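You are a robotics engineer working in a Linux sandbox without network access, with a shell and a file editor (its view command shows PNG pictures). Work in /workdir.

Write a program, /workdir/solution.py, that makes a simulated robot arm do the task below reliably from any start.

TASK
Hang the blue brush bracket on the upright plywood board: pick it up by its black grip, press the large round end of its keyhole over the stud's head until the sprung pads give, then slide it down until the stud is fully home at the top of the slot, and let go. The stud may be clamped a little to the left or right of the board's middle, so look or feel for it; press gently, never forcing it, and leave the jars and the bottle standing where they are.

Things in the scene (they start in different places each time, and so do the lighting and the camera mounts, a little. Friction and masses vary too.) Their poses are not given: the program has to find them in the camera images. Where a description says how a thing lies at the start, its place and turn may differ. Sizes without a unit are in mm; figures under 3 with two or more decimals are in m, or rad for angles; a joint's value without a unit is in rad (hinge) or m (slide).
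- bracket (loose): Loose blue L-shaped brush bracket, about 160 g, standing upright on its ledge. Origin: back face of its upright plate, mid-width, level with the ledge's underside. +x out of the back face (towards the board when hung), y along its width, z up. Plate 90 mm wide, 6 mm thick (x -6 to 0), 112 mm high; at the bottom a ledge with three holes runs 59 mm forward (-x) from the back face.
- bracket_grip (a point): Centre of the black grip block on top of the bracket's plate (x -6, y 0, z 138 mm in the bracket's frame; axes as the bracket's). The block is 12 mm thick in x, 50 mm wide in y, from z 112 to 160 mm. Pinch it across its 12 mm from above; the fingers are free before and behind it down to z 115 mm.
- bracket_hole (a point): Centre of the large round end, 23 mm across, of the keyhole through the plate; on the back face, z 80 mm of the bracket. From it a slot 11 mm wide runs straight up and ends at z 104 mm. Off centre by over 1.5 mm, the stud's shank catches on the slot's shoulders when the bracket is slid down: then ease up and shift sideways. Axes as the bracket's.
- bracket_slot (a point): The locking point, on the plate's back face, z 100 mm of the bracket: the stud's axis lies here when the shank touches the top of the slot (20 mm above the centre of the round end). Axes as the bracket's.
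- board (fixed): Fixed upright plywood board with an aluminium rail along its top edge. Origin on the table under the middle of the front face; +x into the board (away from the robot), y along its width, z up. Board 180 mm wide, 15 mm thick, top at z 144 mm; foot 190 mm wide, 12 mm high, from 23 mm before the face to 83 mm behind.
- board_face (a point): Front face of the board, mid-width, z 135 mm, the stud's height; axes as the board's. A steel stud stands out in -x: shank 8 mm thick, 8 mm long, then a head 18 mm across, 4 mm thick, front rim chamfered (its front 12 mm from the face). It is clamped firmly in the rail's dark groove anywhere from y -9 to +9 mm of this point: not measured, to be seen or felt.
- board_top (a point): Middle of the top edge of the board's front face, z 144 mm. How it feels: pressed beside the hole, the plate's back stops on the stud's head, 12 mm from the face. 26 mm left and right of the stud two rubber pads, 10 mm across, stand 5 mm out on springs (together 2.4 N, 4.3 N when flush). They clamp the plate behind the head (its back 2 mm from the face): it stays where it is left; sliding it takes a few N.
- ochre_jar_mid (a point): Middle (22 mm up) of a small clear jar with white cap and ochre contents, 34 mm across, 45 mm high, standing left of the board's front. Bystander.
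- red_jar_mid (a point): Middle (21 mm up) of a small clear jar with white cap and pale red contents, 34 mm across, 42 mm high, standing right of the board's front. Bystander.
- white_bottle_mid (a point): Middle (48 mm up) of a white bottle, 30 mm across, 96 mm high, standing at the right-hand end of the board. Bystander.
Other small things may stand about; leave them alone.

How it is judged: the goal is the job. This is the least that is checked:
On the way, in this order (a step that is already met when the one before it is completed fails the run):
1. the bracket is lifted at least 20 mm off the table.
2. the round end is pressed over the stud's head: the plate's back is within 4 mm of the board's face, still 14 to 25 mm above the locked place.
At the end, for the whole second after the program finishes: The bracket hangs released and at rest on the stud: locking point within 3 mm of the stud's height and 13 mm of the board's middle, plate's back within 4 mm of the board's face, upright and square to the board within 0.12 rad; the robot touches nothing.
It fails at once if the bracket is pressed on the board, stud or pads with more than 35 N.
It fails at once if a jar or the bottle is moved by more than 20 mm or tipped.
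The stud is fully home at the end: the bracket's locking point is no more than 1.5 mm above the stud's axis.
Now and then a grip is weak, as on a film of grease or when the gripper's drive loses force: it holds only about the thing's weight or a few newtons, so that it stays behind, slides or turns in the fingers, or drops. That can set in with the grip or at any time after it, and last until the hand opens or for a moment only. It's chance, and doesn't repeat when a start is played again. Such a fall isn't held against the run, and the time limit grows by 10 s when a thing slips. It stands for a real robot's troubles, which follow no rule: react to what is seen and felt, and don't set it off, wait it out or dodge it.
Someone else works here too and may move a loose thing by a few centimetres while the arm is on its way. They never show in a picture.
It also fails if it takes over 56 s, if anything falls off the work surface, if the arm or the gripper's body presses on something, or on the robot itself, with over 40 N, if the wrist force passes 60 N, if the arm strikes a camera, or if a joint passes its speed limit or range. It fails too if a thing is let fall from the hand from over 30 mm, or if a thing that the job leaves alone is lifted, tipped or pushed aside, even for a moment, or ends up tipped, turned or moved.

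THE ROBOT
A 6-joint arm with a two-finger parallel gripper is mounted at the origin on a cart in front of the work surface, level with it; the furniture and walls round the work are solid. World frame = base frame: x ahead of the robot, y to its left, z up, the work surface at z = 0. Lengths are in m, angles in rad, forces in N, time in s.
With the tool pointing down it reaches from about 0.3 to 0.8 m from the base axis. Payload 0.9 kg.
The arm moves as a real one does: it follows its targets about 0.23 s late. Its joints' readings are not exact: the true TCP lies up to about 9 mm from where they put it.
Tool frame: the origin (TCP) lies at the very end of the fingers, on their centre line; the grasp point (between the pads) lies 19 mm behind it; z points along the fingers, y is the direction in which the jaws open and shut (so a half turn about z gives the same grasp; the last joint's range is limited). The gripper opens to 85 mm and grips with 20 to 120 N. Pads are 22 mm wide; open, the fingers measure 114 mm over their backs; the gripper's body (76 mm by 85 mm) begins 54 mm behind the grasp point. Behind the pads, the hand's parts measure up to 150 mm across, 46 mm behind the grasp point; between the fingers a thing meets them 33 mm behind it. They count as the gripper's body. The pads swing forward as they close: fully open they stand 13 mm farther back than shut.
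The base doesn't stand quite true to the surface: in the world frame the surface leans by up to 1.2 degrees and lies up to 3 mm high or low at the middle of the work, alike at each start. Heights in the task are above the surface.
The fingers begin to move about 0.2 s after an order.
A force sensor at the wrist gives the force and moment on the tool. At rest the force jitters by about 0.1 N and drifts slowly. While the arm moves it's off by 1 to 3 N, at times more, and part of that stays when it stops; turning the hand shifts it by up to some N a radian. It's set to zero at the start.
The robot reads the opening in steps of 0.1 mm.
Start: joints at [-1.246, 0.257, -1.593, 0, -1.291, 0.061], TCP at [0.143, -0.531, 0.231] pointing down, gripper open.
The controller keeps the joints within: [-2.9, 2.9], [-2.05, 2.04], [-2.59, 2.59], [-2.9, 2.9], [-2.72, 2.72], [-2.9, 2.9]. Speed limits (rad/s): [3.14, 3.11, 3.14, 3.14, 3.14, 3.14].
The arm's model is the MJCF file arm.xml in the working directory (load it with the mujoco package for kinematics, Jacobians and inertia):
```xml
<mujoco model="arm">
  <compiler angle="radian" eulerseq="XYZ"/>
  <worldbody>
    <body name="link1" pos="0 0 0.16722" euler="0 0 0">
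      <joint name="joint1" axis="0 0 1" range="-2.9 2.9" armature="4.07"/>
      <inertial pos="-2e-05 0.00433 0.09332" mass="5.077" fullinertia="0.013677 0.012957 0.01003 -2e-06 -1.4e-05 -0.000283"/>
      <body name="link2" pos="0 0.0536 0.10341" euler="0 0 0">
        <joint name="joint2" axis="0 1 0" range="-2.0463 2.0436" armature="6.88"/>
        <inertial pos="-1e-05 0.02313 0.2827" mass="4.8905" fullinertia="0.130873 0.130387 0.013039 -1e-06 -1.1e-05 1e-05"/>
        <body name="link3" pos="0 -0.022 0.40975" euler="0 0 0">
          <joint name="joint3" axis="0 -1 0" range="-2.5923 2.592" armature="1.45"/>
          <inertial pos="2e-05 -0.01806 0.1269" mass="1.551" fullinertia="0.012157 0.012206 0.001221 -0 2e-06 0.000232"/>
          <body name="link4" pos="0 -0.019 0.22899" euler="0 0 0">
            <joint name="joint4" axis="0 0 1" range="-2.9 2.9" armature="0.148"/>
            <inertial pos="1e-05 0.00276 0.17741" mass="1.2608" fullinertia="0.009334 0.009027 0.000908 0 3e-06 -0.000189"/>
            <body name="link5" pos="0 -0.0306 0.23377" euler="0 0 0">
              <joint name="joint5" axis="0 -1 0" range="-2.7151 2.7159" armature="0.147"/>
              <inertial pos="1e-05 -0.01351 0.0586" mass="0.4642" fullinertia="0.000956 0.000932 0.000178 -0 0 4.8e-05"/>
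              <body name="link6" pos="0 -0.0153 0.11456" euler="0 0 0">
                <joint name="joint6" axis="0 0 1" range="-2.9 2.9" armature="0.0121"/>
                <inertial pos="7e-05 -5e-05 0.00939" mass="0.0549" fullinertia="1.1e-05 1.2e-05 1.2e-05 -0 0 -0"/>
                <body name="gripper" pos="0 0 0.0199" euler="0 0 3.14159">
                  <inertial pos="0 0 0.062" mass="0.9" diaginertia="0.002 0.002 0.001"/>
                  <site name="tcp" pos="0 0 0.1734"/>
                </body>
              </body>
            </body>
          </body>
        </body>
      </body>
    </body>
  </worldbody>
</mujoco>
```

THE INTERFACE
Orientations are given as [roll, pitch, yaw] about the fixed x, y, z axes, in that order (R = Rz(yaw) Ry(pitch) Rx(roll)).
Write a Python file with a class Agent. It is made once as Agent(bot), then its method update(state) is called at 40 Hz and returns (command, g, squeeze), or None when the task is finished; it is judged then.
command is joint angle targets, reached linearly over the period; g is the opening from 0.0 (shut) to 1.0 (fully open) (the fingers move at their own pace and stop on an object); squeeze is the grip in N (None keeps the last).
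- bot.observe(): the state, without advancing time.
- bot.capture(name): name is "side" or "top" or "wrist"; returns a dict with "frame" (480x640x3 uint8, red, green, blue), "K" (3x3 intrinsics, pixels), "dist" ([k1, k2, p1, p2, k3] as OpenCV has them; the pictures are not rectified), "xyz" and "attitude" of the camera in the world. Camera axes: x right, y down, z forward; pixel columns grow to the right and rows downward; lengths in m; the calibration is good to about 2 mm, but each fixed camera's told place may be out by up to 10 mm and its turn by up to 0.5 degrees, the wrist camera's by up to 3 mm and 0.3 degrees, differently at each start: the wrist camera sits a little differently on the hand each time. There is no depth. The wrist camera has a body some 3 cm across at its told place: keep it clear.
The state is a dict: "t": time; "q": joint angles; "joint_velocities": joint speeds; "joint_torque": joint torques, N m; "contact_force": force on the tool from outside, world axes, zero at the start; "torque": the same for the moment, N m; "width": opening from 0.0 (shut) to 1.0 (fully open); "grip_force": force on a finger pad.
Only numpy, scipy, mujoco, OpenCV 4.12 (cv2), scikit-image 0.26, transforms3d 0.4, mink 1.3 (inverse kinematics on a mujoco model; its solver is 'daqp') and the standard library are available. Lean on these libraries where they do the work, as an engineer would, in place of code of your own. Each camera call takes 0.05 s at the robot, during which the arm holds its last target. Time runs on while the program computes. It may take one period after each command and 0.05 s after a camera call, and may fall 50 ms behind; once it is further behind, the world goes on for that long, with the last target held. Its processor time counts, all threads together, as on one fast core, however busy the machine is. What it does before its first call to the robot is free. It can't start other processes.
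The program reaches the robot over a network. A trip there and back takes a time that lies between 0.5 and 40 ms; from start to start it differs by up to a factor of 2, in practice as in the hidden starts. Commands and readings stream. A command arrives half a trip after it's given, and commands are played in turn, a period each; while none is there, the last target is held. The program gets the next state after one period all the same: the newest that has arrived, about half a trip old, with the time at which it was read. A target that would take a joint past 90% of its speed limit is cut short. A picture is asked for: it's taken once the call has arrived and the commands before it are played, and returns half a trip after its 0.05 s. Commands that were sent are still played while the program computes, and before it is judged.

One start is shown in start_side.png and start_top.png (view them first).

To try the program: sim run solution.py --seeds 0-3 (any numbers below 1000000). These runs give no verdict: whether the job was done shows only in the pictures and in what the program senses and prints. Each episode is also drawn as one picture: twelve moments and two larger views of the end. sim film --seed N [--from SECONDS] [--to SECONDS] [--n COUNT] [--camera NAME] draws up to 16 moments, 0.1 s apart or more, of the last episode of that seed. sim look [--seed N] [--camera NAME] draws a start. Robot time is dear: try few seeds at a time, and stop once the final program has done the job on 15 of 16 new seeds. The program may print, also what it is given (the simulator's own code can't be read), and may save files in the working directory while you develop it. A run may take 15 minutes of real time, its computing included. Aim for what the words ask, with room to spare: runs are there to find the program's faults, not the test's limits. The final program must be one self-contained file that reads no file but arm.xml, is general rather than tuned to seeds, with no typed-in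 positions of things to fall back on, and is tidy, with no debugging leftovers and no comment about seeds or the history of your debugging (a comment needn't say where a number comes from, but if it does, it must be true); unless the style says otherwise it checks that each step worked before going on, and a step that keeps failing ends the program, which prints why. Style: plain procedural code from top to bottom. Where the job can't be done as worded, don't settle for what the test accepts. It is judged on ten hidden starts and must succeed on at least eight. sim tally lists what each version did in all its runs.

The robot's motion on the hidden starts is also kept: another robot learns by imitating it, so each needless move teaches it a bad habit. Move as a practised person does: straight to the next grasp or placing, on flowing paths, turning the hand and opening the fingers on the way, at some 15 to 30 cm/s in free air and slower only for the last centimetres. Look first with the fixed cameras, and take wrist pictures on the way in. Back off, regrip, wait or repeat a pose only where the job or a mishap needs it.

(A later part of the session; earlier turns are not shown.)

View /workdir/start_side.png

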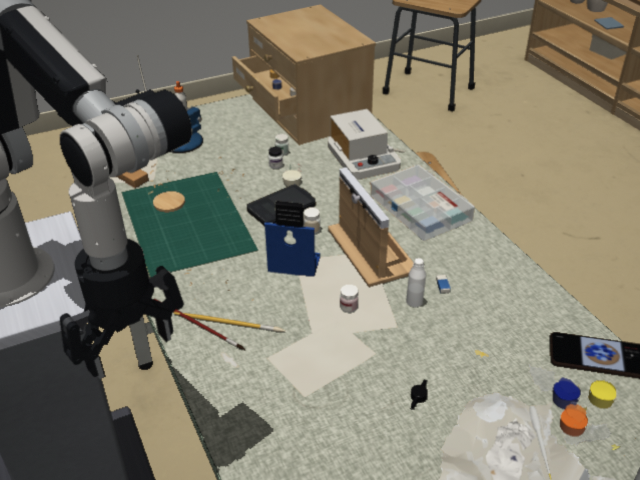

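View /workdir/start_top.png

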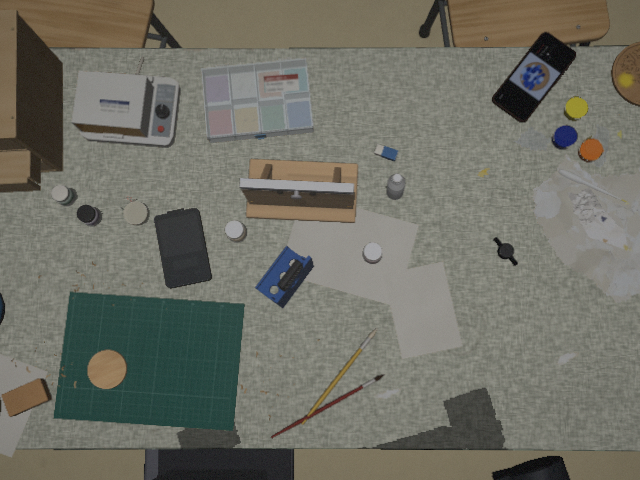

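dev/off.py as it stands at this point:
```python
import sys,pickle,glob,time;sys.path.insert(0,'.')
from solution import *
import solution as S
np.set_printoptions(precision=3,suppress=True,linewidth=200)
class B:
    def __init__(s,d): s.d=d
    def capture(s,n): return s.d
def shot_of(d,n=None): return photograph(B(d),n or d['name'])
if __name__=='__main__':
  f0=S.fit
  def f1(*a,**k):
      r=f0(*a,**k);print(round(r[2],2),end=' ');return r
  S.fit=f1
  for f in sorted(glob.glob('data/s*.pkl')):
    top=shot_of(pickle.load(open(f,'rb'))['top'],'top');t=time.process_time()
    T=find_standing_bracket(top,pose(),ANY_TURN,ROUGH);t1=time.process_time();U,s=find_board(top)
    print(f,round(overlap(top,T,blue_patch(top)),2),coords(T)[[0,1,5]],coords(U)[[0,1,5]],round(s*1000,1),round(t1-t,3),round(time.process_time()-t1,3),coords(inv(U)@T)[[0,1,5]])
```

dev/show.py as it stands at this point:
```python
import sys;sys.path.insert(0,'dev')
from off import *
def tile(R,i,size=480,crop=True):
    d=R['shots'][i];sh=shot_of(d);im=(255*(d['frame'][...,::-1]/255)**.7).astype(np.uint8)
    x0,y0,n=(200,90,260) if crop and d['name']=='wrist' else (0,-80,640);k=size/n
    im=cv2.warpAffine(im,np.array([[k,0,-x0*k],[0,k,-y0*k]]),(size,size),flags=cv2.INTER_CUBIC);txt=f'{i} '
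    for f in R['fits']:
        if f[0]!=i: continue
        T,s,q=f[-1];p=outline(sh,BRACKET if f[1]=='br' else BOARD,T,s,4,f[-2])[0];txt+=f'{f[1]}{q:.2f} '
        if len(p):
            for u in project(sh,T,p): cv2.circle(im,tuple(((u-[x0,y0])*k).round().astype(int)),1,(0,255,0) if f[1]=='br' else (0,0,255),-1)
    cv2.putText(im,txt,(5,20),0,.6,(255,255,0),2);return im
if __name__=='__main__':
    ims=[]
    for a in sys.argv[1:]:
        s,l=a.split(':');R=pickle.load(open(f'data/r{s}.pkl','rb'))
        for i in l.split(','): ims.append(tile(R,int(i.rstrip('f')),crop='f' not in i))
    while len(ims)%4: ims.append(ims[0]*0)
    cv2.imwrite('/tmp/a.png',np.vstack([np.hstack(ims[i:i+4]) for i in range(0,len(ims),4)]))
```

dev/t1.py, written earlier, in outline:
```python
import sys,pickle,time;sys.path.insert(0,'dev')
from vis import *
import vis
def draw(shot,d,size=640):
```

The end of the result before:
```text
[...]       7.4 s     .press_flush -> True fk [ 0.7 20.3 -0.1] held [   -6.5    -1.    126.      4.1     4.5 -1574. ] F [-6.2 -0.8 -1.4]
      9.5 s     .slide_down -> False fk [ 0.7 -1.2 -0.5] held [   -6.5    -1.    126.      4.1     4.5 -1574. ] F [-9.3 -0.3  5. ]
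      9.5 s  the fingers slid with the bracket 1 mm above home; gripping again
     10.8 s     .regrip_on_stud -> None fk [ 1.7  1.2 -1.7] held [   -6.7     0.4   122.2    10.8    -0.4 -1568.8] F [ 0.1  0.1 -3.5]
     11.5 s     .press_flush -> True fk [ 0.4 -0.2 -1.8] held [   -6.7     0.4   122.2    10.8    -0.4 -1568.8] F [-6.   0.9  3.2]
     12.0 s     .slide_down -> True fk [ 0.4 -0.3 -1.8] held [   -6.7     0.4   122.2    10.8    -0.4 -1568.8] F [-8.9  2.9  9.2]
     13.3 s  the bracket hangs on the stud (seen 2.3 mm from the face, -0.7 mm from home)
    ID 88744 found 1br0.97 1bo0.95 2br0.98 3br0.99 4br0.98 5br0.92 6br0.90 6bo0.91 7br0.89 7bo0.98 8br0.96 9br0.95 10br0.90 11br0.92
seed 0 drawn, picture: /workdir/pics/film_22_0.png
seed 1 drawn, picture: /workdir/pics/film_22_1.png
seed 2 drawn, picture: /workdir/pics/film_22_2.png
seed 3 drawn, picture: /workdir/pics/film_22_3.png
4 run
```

```bash
cd /workdir; cat > dev/ts.py <<'E'
import sys;sys.path.insert(0,'dev')
from off import *
m=mujoco.MjModel.from_xml_path('arm.xml');c=mink.Configuration(m)
def fk(q): c.update(q);return c.get_transform_frame_to_world('tcp','site').as_matrix()@TURN_OVER
if __name__=='__main__':
    R=pickle.load(open(f'data/r{sys.argv[1]}.pkl','rb'));t0,t1=map(float,sys.argv[2:4]);k=int(sys.argv[4]) if len(sys.argv)>4 else 3
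    Bo=[f[-1][0] for f in R['fits'] if f[1]=='bo' and f[-1][2]>.6][-1];pics={s['k'] for s in R['shots']}
    for i,(st,r) in enumerate(R['log']):
        if r is not None and t0<=st['t']<=t1 and (i%k==0 or i in pics):
            a=(inv(Bo)@fk(st['q']))[:3,3];b=(inv(Bo)@fk(r[0]))[:3,3];v=norm(fk(st['q']+.01*st['joint_velocities'])[:3,3]-fk(st['q'])[:3,3])*100
            print(f"{st['t']:.2f}",(a*1000).round(1),'cmd',(b*1000).round(1),f'v{v*1000:.0f}','F',(st['contact_force']@Bo[:3,:3]).round(1),f"w{st['width']*85:.1f} g{st['grip_force']:.0f}",'PIC' if i in pics else '')
E
python dev/ts.py 3 5.3 9.6; python dev/ts.py 1 7.3 9.2; python dev/show.py 1:2f,5f,6f,7f,6,7,8,10 3:2f,5f,6f,7f
```

View /tmp/a.png

```text
5.33 [-111.4  -15.5  181. ] cmd [-68.5 -19.5 175.6] v173 F [ 0.5 -0.5 -2.4] w11.1 g78 
5.36 [-107.2  -16.7  180.7] cmd [-66.1 -19.5 175.6] v173 F [ 1.  -0.6 -1.6] w11.1 g78 PIC
5.47 [-90.3 -19.4 179.4] cmd [-61.8 -19.2 175.5] v134 F [ 0.3 -0.2 -3.1] w11.1 g78 
5.54 [-81.5 -20.  178.7] cmd [-57.  -18.2 175.7] v106 F [ 1.1 -0.5 -3.8] w11.1 g78 
5.62 [-74.  -20.2 178.3] cmd [-52.8 -16.7 176.2] v96 F [ 0.6 -0.5 -2.6] w11.1 g78 
5.69 [-67.4 -19.7 177.8] cmd [-47.7 -14.8 176.9] v83 F [ 0.1 -0.3 -1.9] w11.1 g78 
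5.77 [-61.7 -18.7 177.4] cmd [-42.1 -12.8 177.5] v75 F [ 0.  -0.7 -2.1] w11.1 g78 
5.84 [-56.2 -17.3 177.3] cmd [-36.7 -10.8 178.2] v77 F [-0.8 -1.1 -2.6] w11.1 g78 
5.92 [-50.7 -15.6 177.5] cmd [-32.2  -9.2 178.7] v78 F [-1.2 -0.1 -2.8] w11.1 g78 
5.99 [-45.2 -13.8 177.9] cmd [-29.1  -8.  179.1] v76 F [-0.5 -0.1 -2.4] w11.1 g78 
6.07 [-40.1 -11.9 178.2] cmd [-27.6  -7.5 179.3] v69 F [ 0.3 -1.1 -2.2] w11.1 g78 PIC
6.21 [-32.8  -9.1 178.7] cmd [-27.2  -7.6 179.7] v38 F [ 0.1 -1.2 -2.1] w11.1 g78 
6.28 [-30.7  -8.3 178.9] cmd [-26.5  -7.8 180.3] v24 F [ 0.4 -0.3 -2.3] w11.1 g78 
6.36 [-29.2  -7.8 179.3] cmd [-25.1  -8.  180.8] v16 F [ 0.2  0.  -2.9] w11.1 g78 
6.43 [-28.   -7.6 179.7] cmd [-23.1  -8.  181. ] v18 F [ 0.1 -0.6 -2.5] w11.1 g78 
6.51 [-26.7  -7.6 180.2] cmd [-20.7  -8.  181. ] v19 F [-0.1 -0.6 -2. ] w11.1 g78 
6.58 [-25.2  -7.6 180.6] cmd [-18.2  -8.  181. ] v23 F [-0.1 -0.  -2. ] w11.1 g78 
6.66 [-23.4  -7.8 180.8] cmd [-15.6  -8.  181. ] v25 F [-0.1  0.2 -2.4] w11.1 g78 
6.73 [-21.3  -7.9 180.8] cmd [-13.1  -8.  181. ] v29 F [ 0.2 -0.1 -2.3] w11.1 g78 
6.81 [-19.1  -7.9 180.8] cmd [-10.8  -8.  181. ] v29 F [-0.1 -0.3 -2.8] w11.1 g78 
6.88 [-17.7  -7.8 180.4] cmd [ -8.9  -8.  181. ] v21 F [-3.1 -0.5 -5. ] w11.1 g78 
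6.96 [-15.5  -7.9 179.9] cmd [ -7.6  -8.  181. ] v42 F [-0.8 -0.2 -7.2] w11.0 g78 
7.03 [-12.8  -8.  179.8] cmd [ -6.7  -8.  181. ] v29 F [-0.5 -1.  -7.4] w11.0 g78 
7.11 [-11.5  -7.9 179.8] cmd [ -6.5  -8.  181. ] v15 F [-3.4 -1.7 -7.2] w11.0 g78 
7.18 [-10.3  -7.9 179.8] cmd [ -6.1  -8.  181. ] v17 F [-3.6 -0.4 -7.6] w11.0 g78 
7.26 [ -8.9  -8.  180.3] cmd [ -5.7  -8.  181. ] v24 F [-3.4 -0.1 -4.3] w11.0 g78 
7.33 [ -7.7  -8.1 181.1] cmd [ -5.4  -8.  181. ] v14 F [-4.7 -0.3 -4. ] w11.0 g78 
7.41 [ -7.2  -8.1 181.3] cmd [ -5.2  -8.  181. ] v2 F [-5.9 -0.7 -4. ] w11.0 g78 
7.48 [ -7.1  -8.1 181.3] cmd [ -5.1  -8.  180.7] v1 F [-7.2 -0.7 -3.1] w11.0 g78 
7.56 [ -7.1  -8.2 181.3] cmd [ -5.2  -8.  180. ] v3 F [-7.6 -0.3 -2.4] w11.0 g78 
7.63 [ -7.   -8.2 181.2] cmd [ -5.2  -8.  178.8] v2 F [-8.1 -0.1 -1.3] w11.1 g79 
7.71 [ -7.   -8.2 181.2] cmd [ -5.2  -8.  177.2] v1 F [-9.   0.4  1.3] w11.1 g79 
7.78 [ -7.   -8.2 181.1] cmd [ -5.3  -8.  175.3] v3 F [-8.7  0.1  1.6] w11.1 g79 
7.86 [ -7.   -8.2 180.7] cmd [ -5.3  -8.  173.1] v8 F [-7.7 -0.6  1.4] w11.1 g79 
7.93 [ -6.9  -8.3 180.1] cmd [ -5.4  -8.  170.9] v10 F [-9.4  0.4  2.4] w11.1 g79 
8.01 [ -6.8  -8.4 179.3] cmd [ -5.5  -8.  168.7] v14 F [-11.5   1.1   3.1] w11.1 g79 
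8.08 [ -6.8  -8.6 177.8] cmd [ -5.6  -8.  166.6] v24 F [-11.8   0.7   3.4] w11.1 g79 
8.16 [ -6.9  -8.7 175.9] cmd [ -5.8  -8.  164.7] v28 F [-12.2  -0.    2.9] w11.1 g79 
8.23 [ -6.9  -8.8 173.8] cmd [ -6.   -8.  163.1] v28 F [-12.3   0.1   3.4] w11.1 g79 
8.31 [ -6.9  -8.8 171.9] cmd [ -6.1  -8.  161.9] v26 F [-12.2  -0.5   3.8] w11.1 g79 
8.38 [ -6.9  -8.8 170.1] cmd [ -6.3  -8.  160.7] v23 F [-12.1  -0.9   3.9] w11.1 g79 
8.46 [ -6.9  -8.7 168.5] cmd [ -6.4  -8.  160.1] v20 F [-12.   -0.5   3.4] w11.1 g80 
8.53 [ -7.   -8.7 167. ] cmd [ -6.5  -8.  159.6] v18 F [-11.6  -0.7   2.9] w11.1 g80 
8.61 [ -7.   -8.7 165.9] cmd [ -6.7  -8.  159.2] v12 F [-11.   -0.2   2.9] w11.1 g80 
8.68 [ -7.   -8.6 165.1] cmd [ -6.8  -8.  158.7] v9 F [-10.7   0.6   3.5] w11.1 g80 
8.76 [ -7.1  -8.6 164.4] cmd [ -6.9  -8.  158.3] v8 F [-10.6   1.    3.1] w11.1 g80 
8.83 [ -7.1  -8.6 163.8] cmd [ -7.   -8.  157.8] v7 F [-10.5   0.7   3.3] w11.1 g80 
8.91 [ -7.1  -8.6 163.2] cmd [ -7.1  -8.  157.4] v7 F [-10.3   0.4   2.9] w11.1 g79 
8.98 [ -7.1  -8.6 162.8] cmd [ -7.2  -8.  156.9] v7 F [-9.3  0.2  2.9] w11.1 g79 
9.06 [ -7.1  -8.5 162.3] cmd [ -7.3  -8.  156.5] v5 F [-9.7  0.7  2.7] w11.1 g79 
9.13 [ -7.1  -8.5 161.8] cmd [ -7.3  -8.  156. ] v7 F [-9.5  0.2  2.6] w11.1 g79 
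9.21 [ -7.1  -8.5 161.4] cmd [ -7.4  -8.  155.6] v6 F [-9.7  0.1  3. ] w11.1 g79 
9.28 [ -7.1  -8.5 160.9] cmd [ -7.5  -8.  155.1] v5 F [-9.6 -0.   2.8] w11.1 g79 
9.36 [ -7.1  -8.5 160.5] cmd [ -7.6  -8.  154.7] v4 F [-9.6  0.   2.8] w11.1 g79 
9.43 [ -7.2  -8.5 160. ] cmd [ -7.7  -8.  154.2] v8 F [-9.5  0.1  2.6] w11.1 g79 
9.48 [ -7.2  -8.5 159.7] cmd [ -7.2  -8.5 159.7] v6 F [-9.2 -0.3  2.9] w11.1 g79 PIC
9.57 [ -7.2  -8.5 159.2] cmd [ -7.2  -8.5 159.7] v7 F [-8.7 -0.2  2.8] w11.1 g79 
7.33 [ -4.   -5.  177.3] cmd [ -1.8  -5.  177.9] v7 F [-8.3  9.7  0. ] w11.0 g79 
7.40 [ -3.6  -5.  177.4] cmd [ -1.6  -5.  177.9] v1 F [-9.1  9.5 -0.3] w11.0 g79 
7.47 [ -3.5  -5.  177.4] cmd [ -1.5  -5.  177.8] v1 F [-10.2   9.8   0.2] w11.0 g79 
7.55 [ -3.5  -5.  177.4] cmd [ -1.5  -5.  177.2] v1 F [-11.    9.9   0.5] w11.0 g79 
7.62 [ -3.4  -5.  177.3] cmd [ -1.5  -5.  176.2] v2 F [-11.4  10.3   1.5] w11.0 g79 
7.70 [ -3.4  -5.  177.2] cmd [ -1.6  -5.  174.7] v3 F [-11.5   9.9   2.3] w11.0 g79 
7.78 [ -3.4  -5.1 176.9] cmd [ -1.6  -5.  172.9] v4 F [-9.9  9.1  2.4] w11.0 g79 
7.85 [ -3.4  -5.1 176.5] cmd [ -1.5  -5.  170.9] v8 F [-10.3   9.3   2.1] w11.0 g79 
7.92 [ -3.4  -5.3 175.8] cmd [ -1.6  -5.  168.6] v8 F [-12.2   9.    2.7] w11.0 g79 
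8.00 [ -3.3  -5.5 175. ] cmd [ -1.6  -5.  166.4] v12 F [-14.    9.8   3.8] w11.0 g79 
8.07 [ -3.3  -5.7 173.6] cmd [ -1.7  -5.  164.2] v25 F [-15.5  10.    3.9] w11.0 g79 
8.15 [ -3.3  -5.7 171.8] cmd [ -1.9  -5.  162.3] v24 F [-14.6  10.7   5.5] w11.0 g79 
8.22 [ -3.3  -5.6 170. ] cmd [ -2.   -4.9 160.6] v24 F [-14.   15.    6.4] w11.0 g80 
8.30 [ -3.4  -5.3 168. ] cmd [ -2.1  -4.7 159.2] v29 F [-14.4  14.2   5.6] w11.0 g80 
8.38 [ -3.4  -5.3 165.9] cmd [ -2.2  -4.5 158.1] v27 F [-13.9  13.3   5.4] w11.0 g80 
8.45 [ -3.4  -5.2 164.1] cmd [ -2.3  -4.3 157.2] v20 F [-13.2  13.3   4. ] w11.0 g80 
8.53 [ -3.5  -5.2 162.7] cmd [ -2.4  -4.2 156.7] v17 F [-13.5  13.1   4.1] w11.0 g80 
8.60 [ -3.5  -5.2 161.5] cmd [ -2.5  -4.1 156.3] v13 F [-13.4  13.2   3.9] w11.0 g80 
8.68 [ -3.5  -5.2 161. ] cmd [ -3.5  -5.2 161. ] v1 F [-14.6  13.    9.9] w11.0 g80 PIC
8.81 [ -3.5  -5.2 160.9] cmd [ -3.3  -4.9 161.7] v1 F [-15.5  13.5  14.1] w11.0 g81 
8.88 [ -3.5  -5.2 160.9] cmd [ -3.   -4.4 162.9] v3 F [-15.7  13.4  14.1] w11.0 g81 
8.96 [ -3.5  -5.2 160.9] cmd [ -2.8  -4.  163.8] v1 F [-14.7  12.9  13.3] w11.0 g81 
9.03 [ -3.5  -5.2 160.9] cmd [ -2.7  -4.  164. ] v1 F [-13.4  12.2  12.7] w11.0 g81 
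9.08 [ -3.5  -5.1 160.9] cmd [ -3.5  -5.1 160.9] v3 F [-12.8  12.3   8.8] w11.0 g80 PIC
9.18 [ -3.6  -5.1 161. ] cmd [ -3.5  -5.1 160.9] v4 F [-12.2  12.    2.5] w11.0 g80
```

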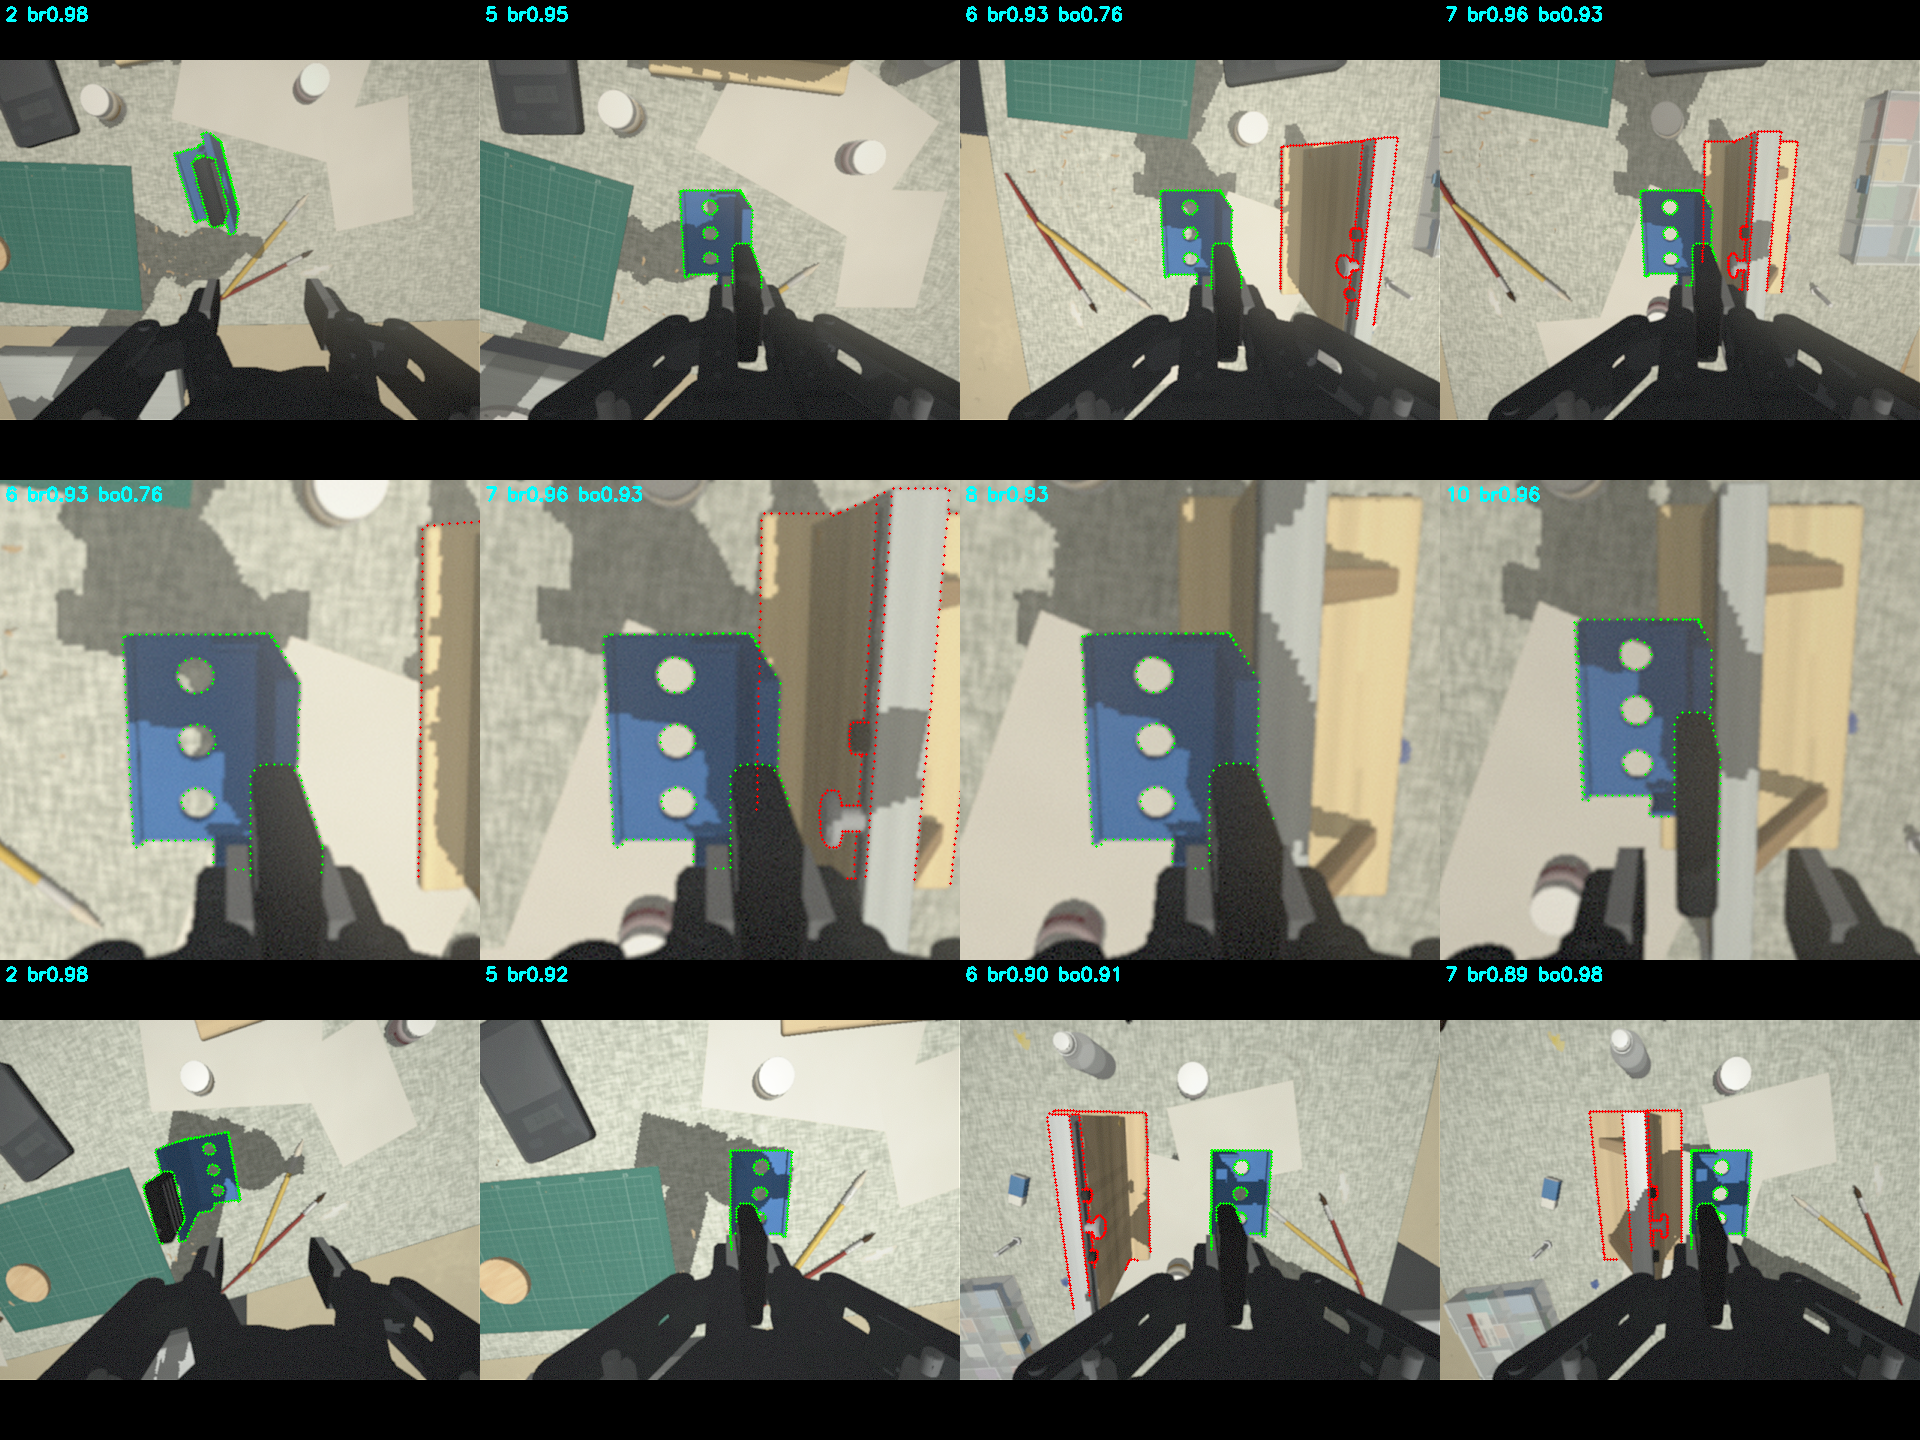

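```bash
cd /workdir; cat > dev/res.py <<'E'
import sys;sys.path.insert(0,'dev')
from off import *
from t1 import draw,sheet
ims=[]
for a in sys.argv[1:]:
    s,l=a.split(':');R=pickle.load(open(f'data/r{s}.pkl','rb'))
    for i in l.split(','):
        kind=i[-2:];i=int(i[:-2]);f=[f for f in R['fits'] if f[0]==i and f[1]==kind][-1];sh=shot_of(R['shots'][i]);th=BRACKET if kind=='br' else BOARD
        if kind=='bo':
            fb=[f for f in R['fits'] if f[0]==i and f[1]=='br'][-1];sh.clear[cv2.dilate(paint_bracket(sh,fb[-1][0],grip=1),np.ones((9,9)))>0]=0
        T,st,q=fit(sh,th,*f[2:-1]);p,n,c,_=outline(sh,th,T,st,3,f[-2]);px=project(sh,T,p);d,cl=find_edges(sh,px,n,c,2)
        ims.append(draw(R['shots'][i],dict(pixels=px,normals=n,miss=5*d,clarity=cl)))
sheet(ims,'/tmp/a.png')
E
python dev/res.py 3:4br,5br,7br,7bo 1:6bo,7bo
```

View /tmp/a.png

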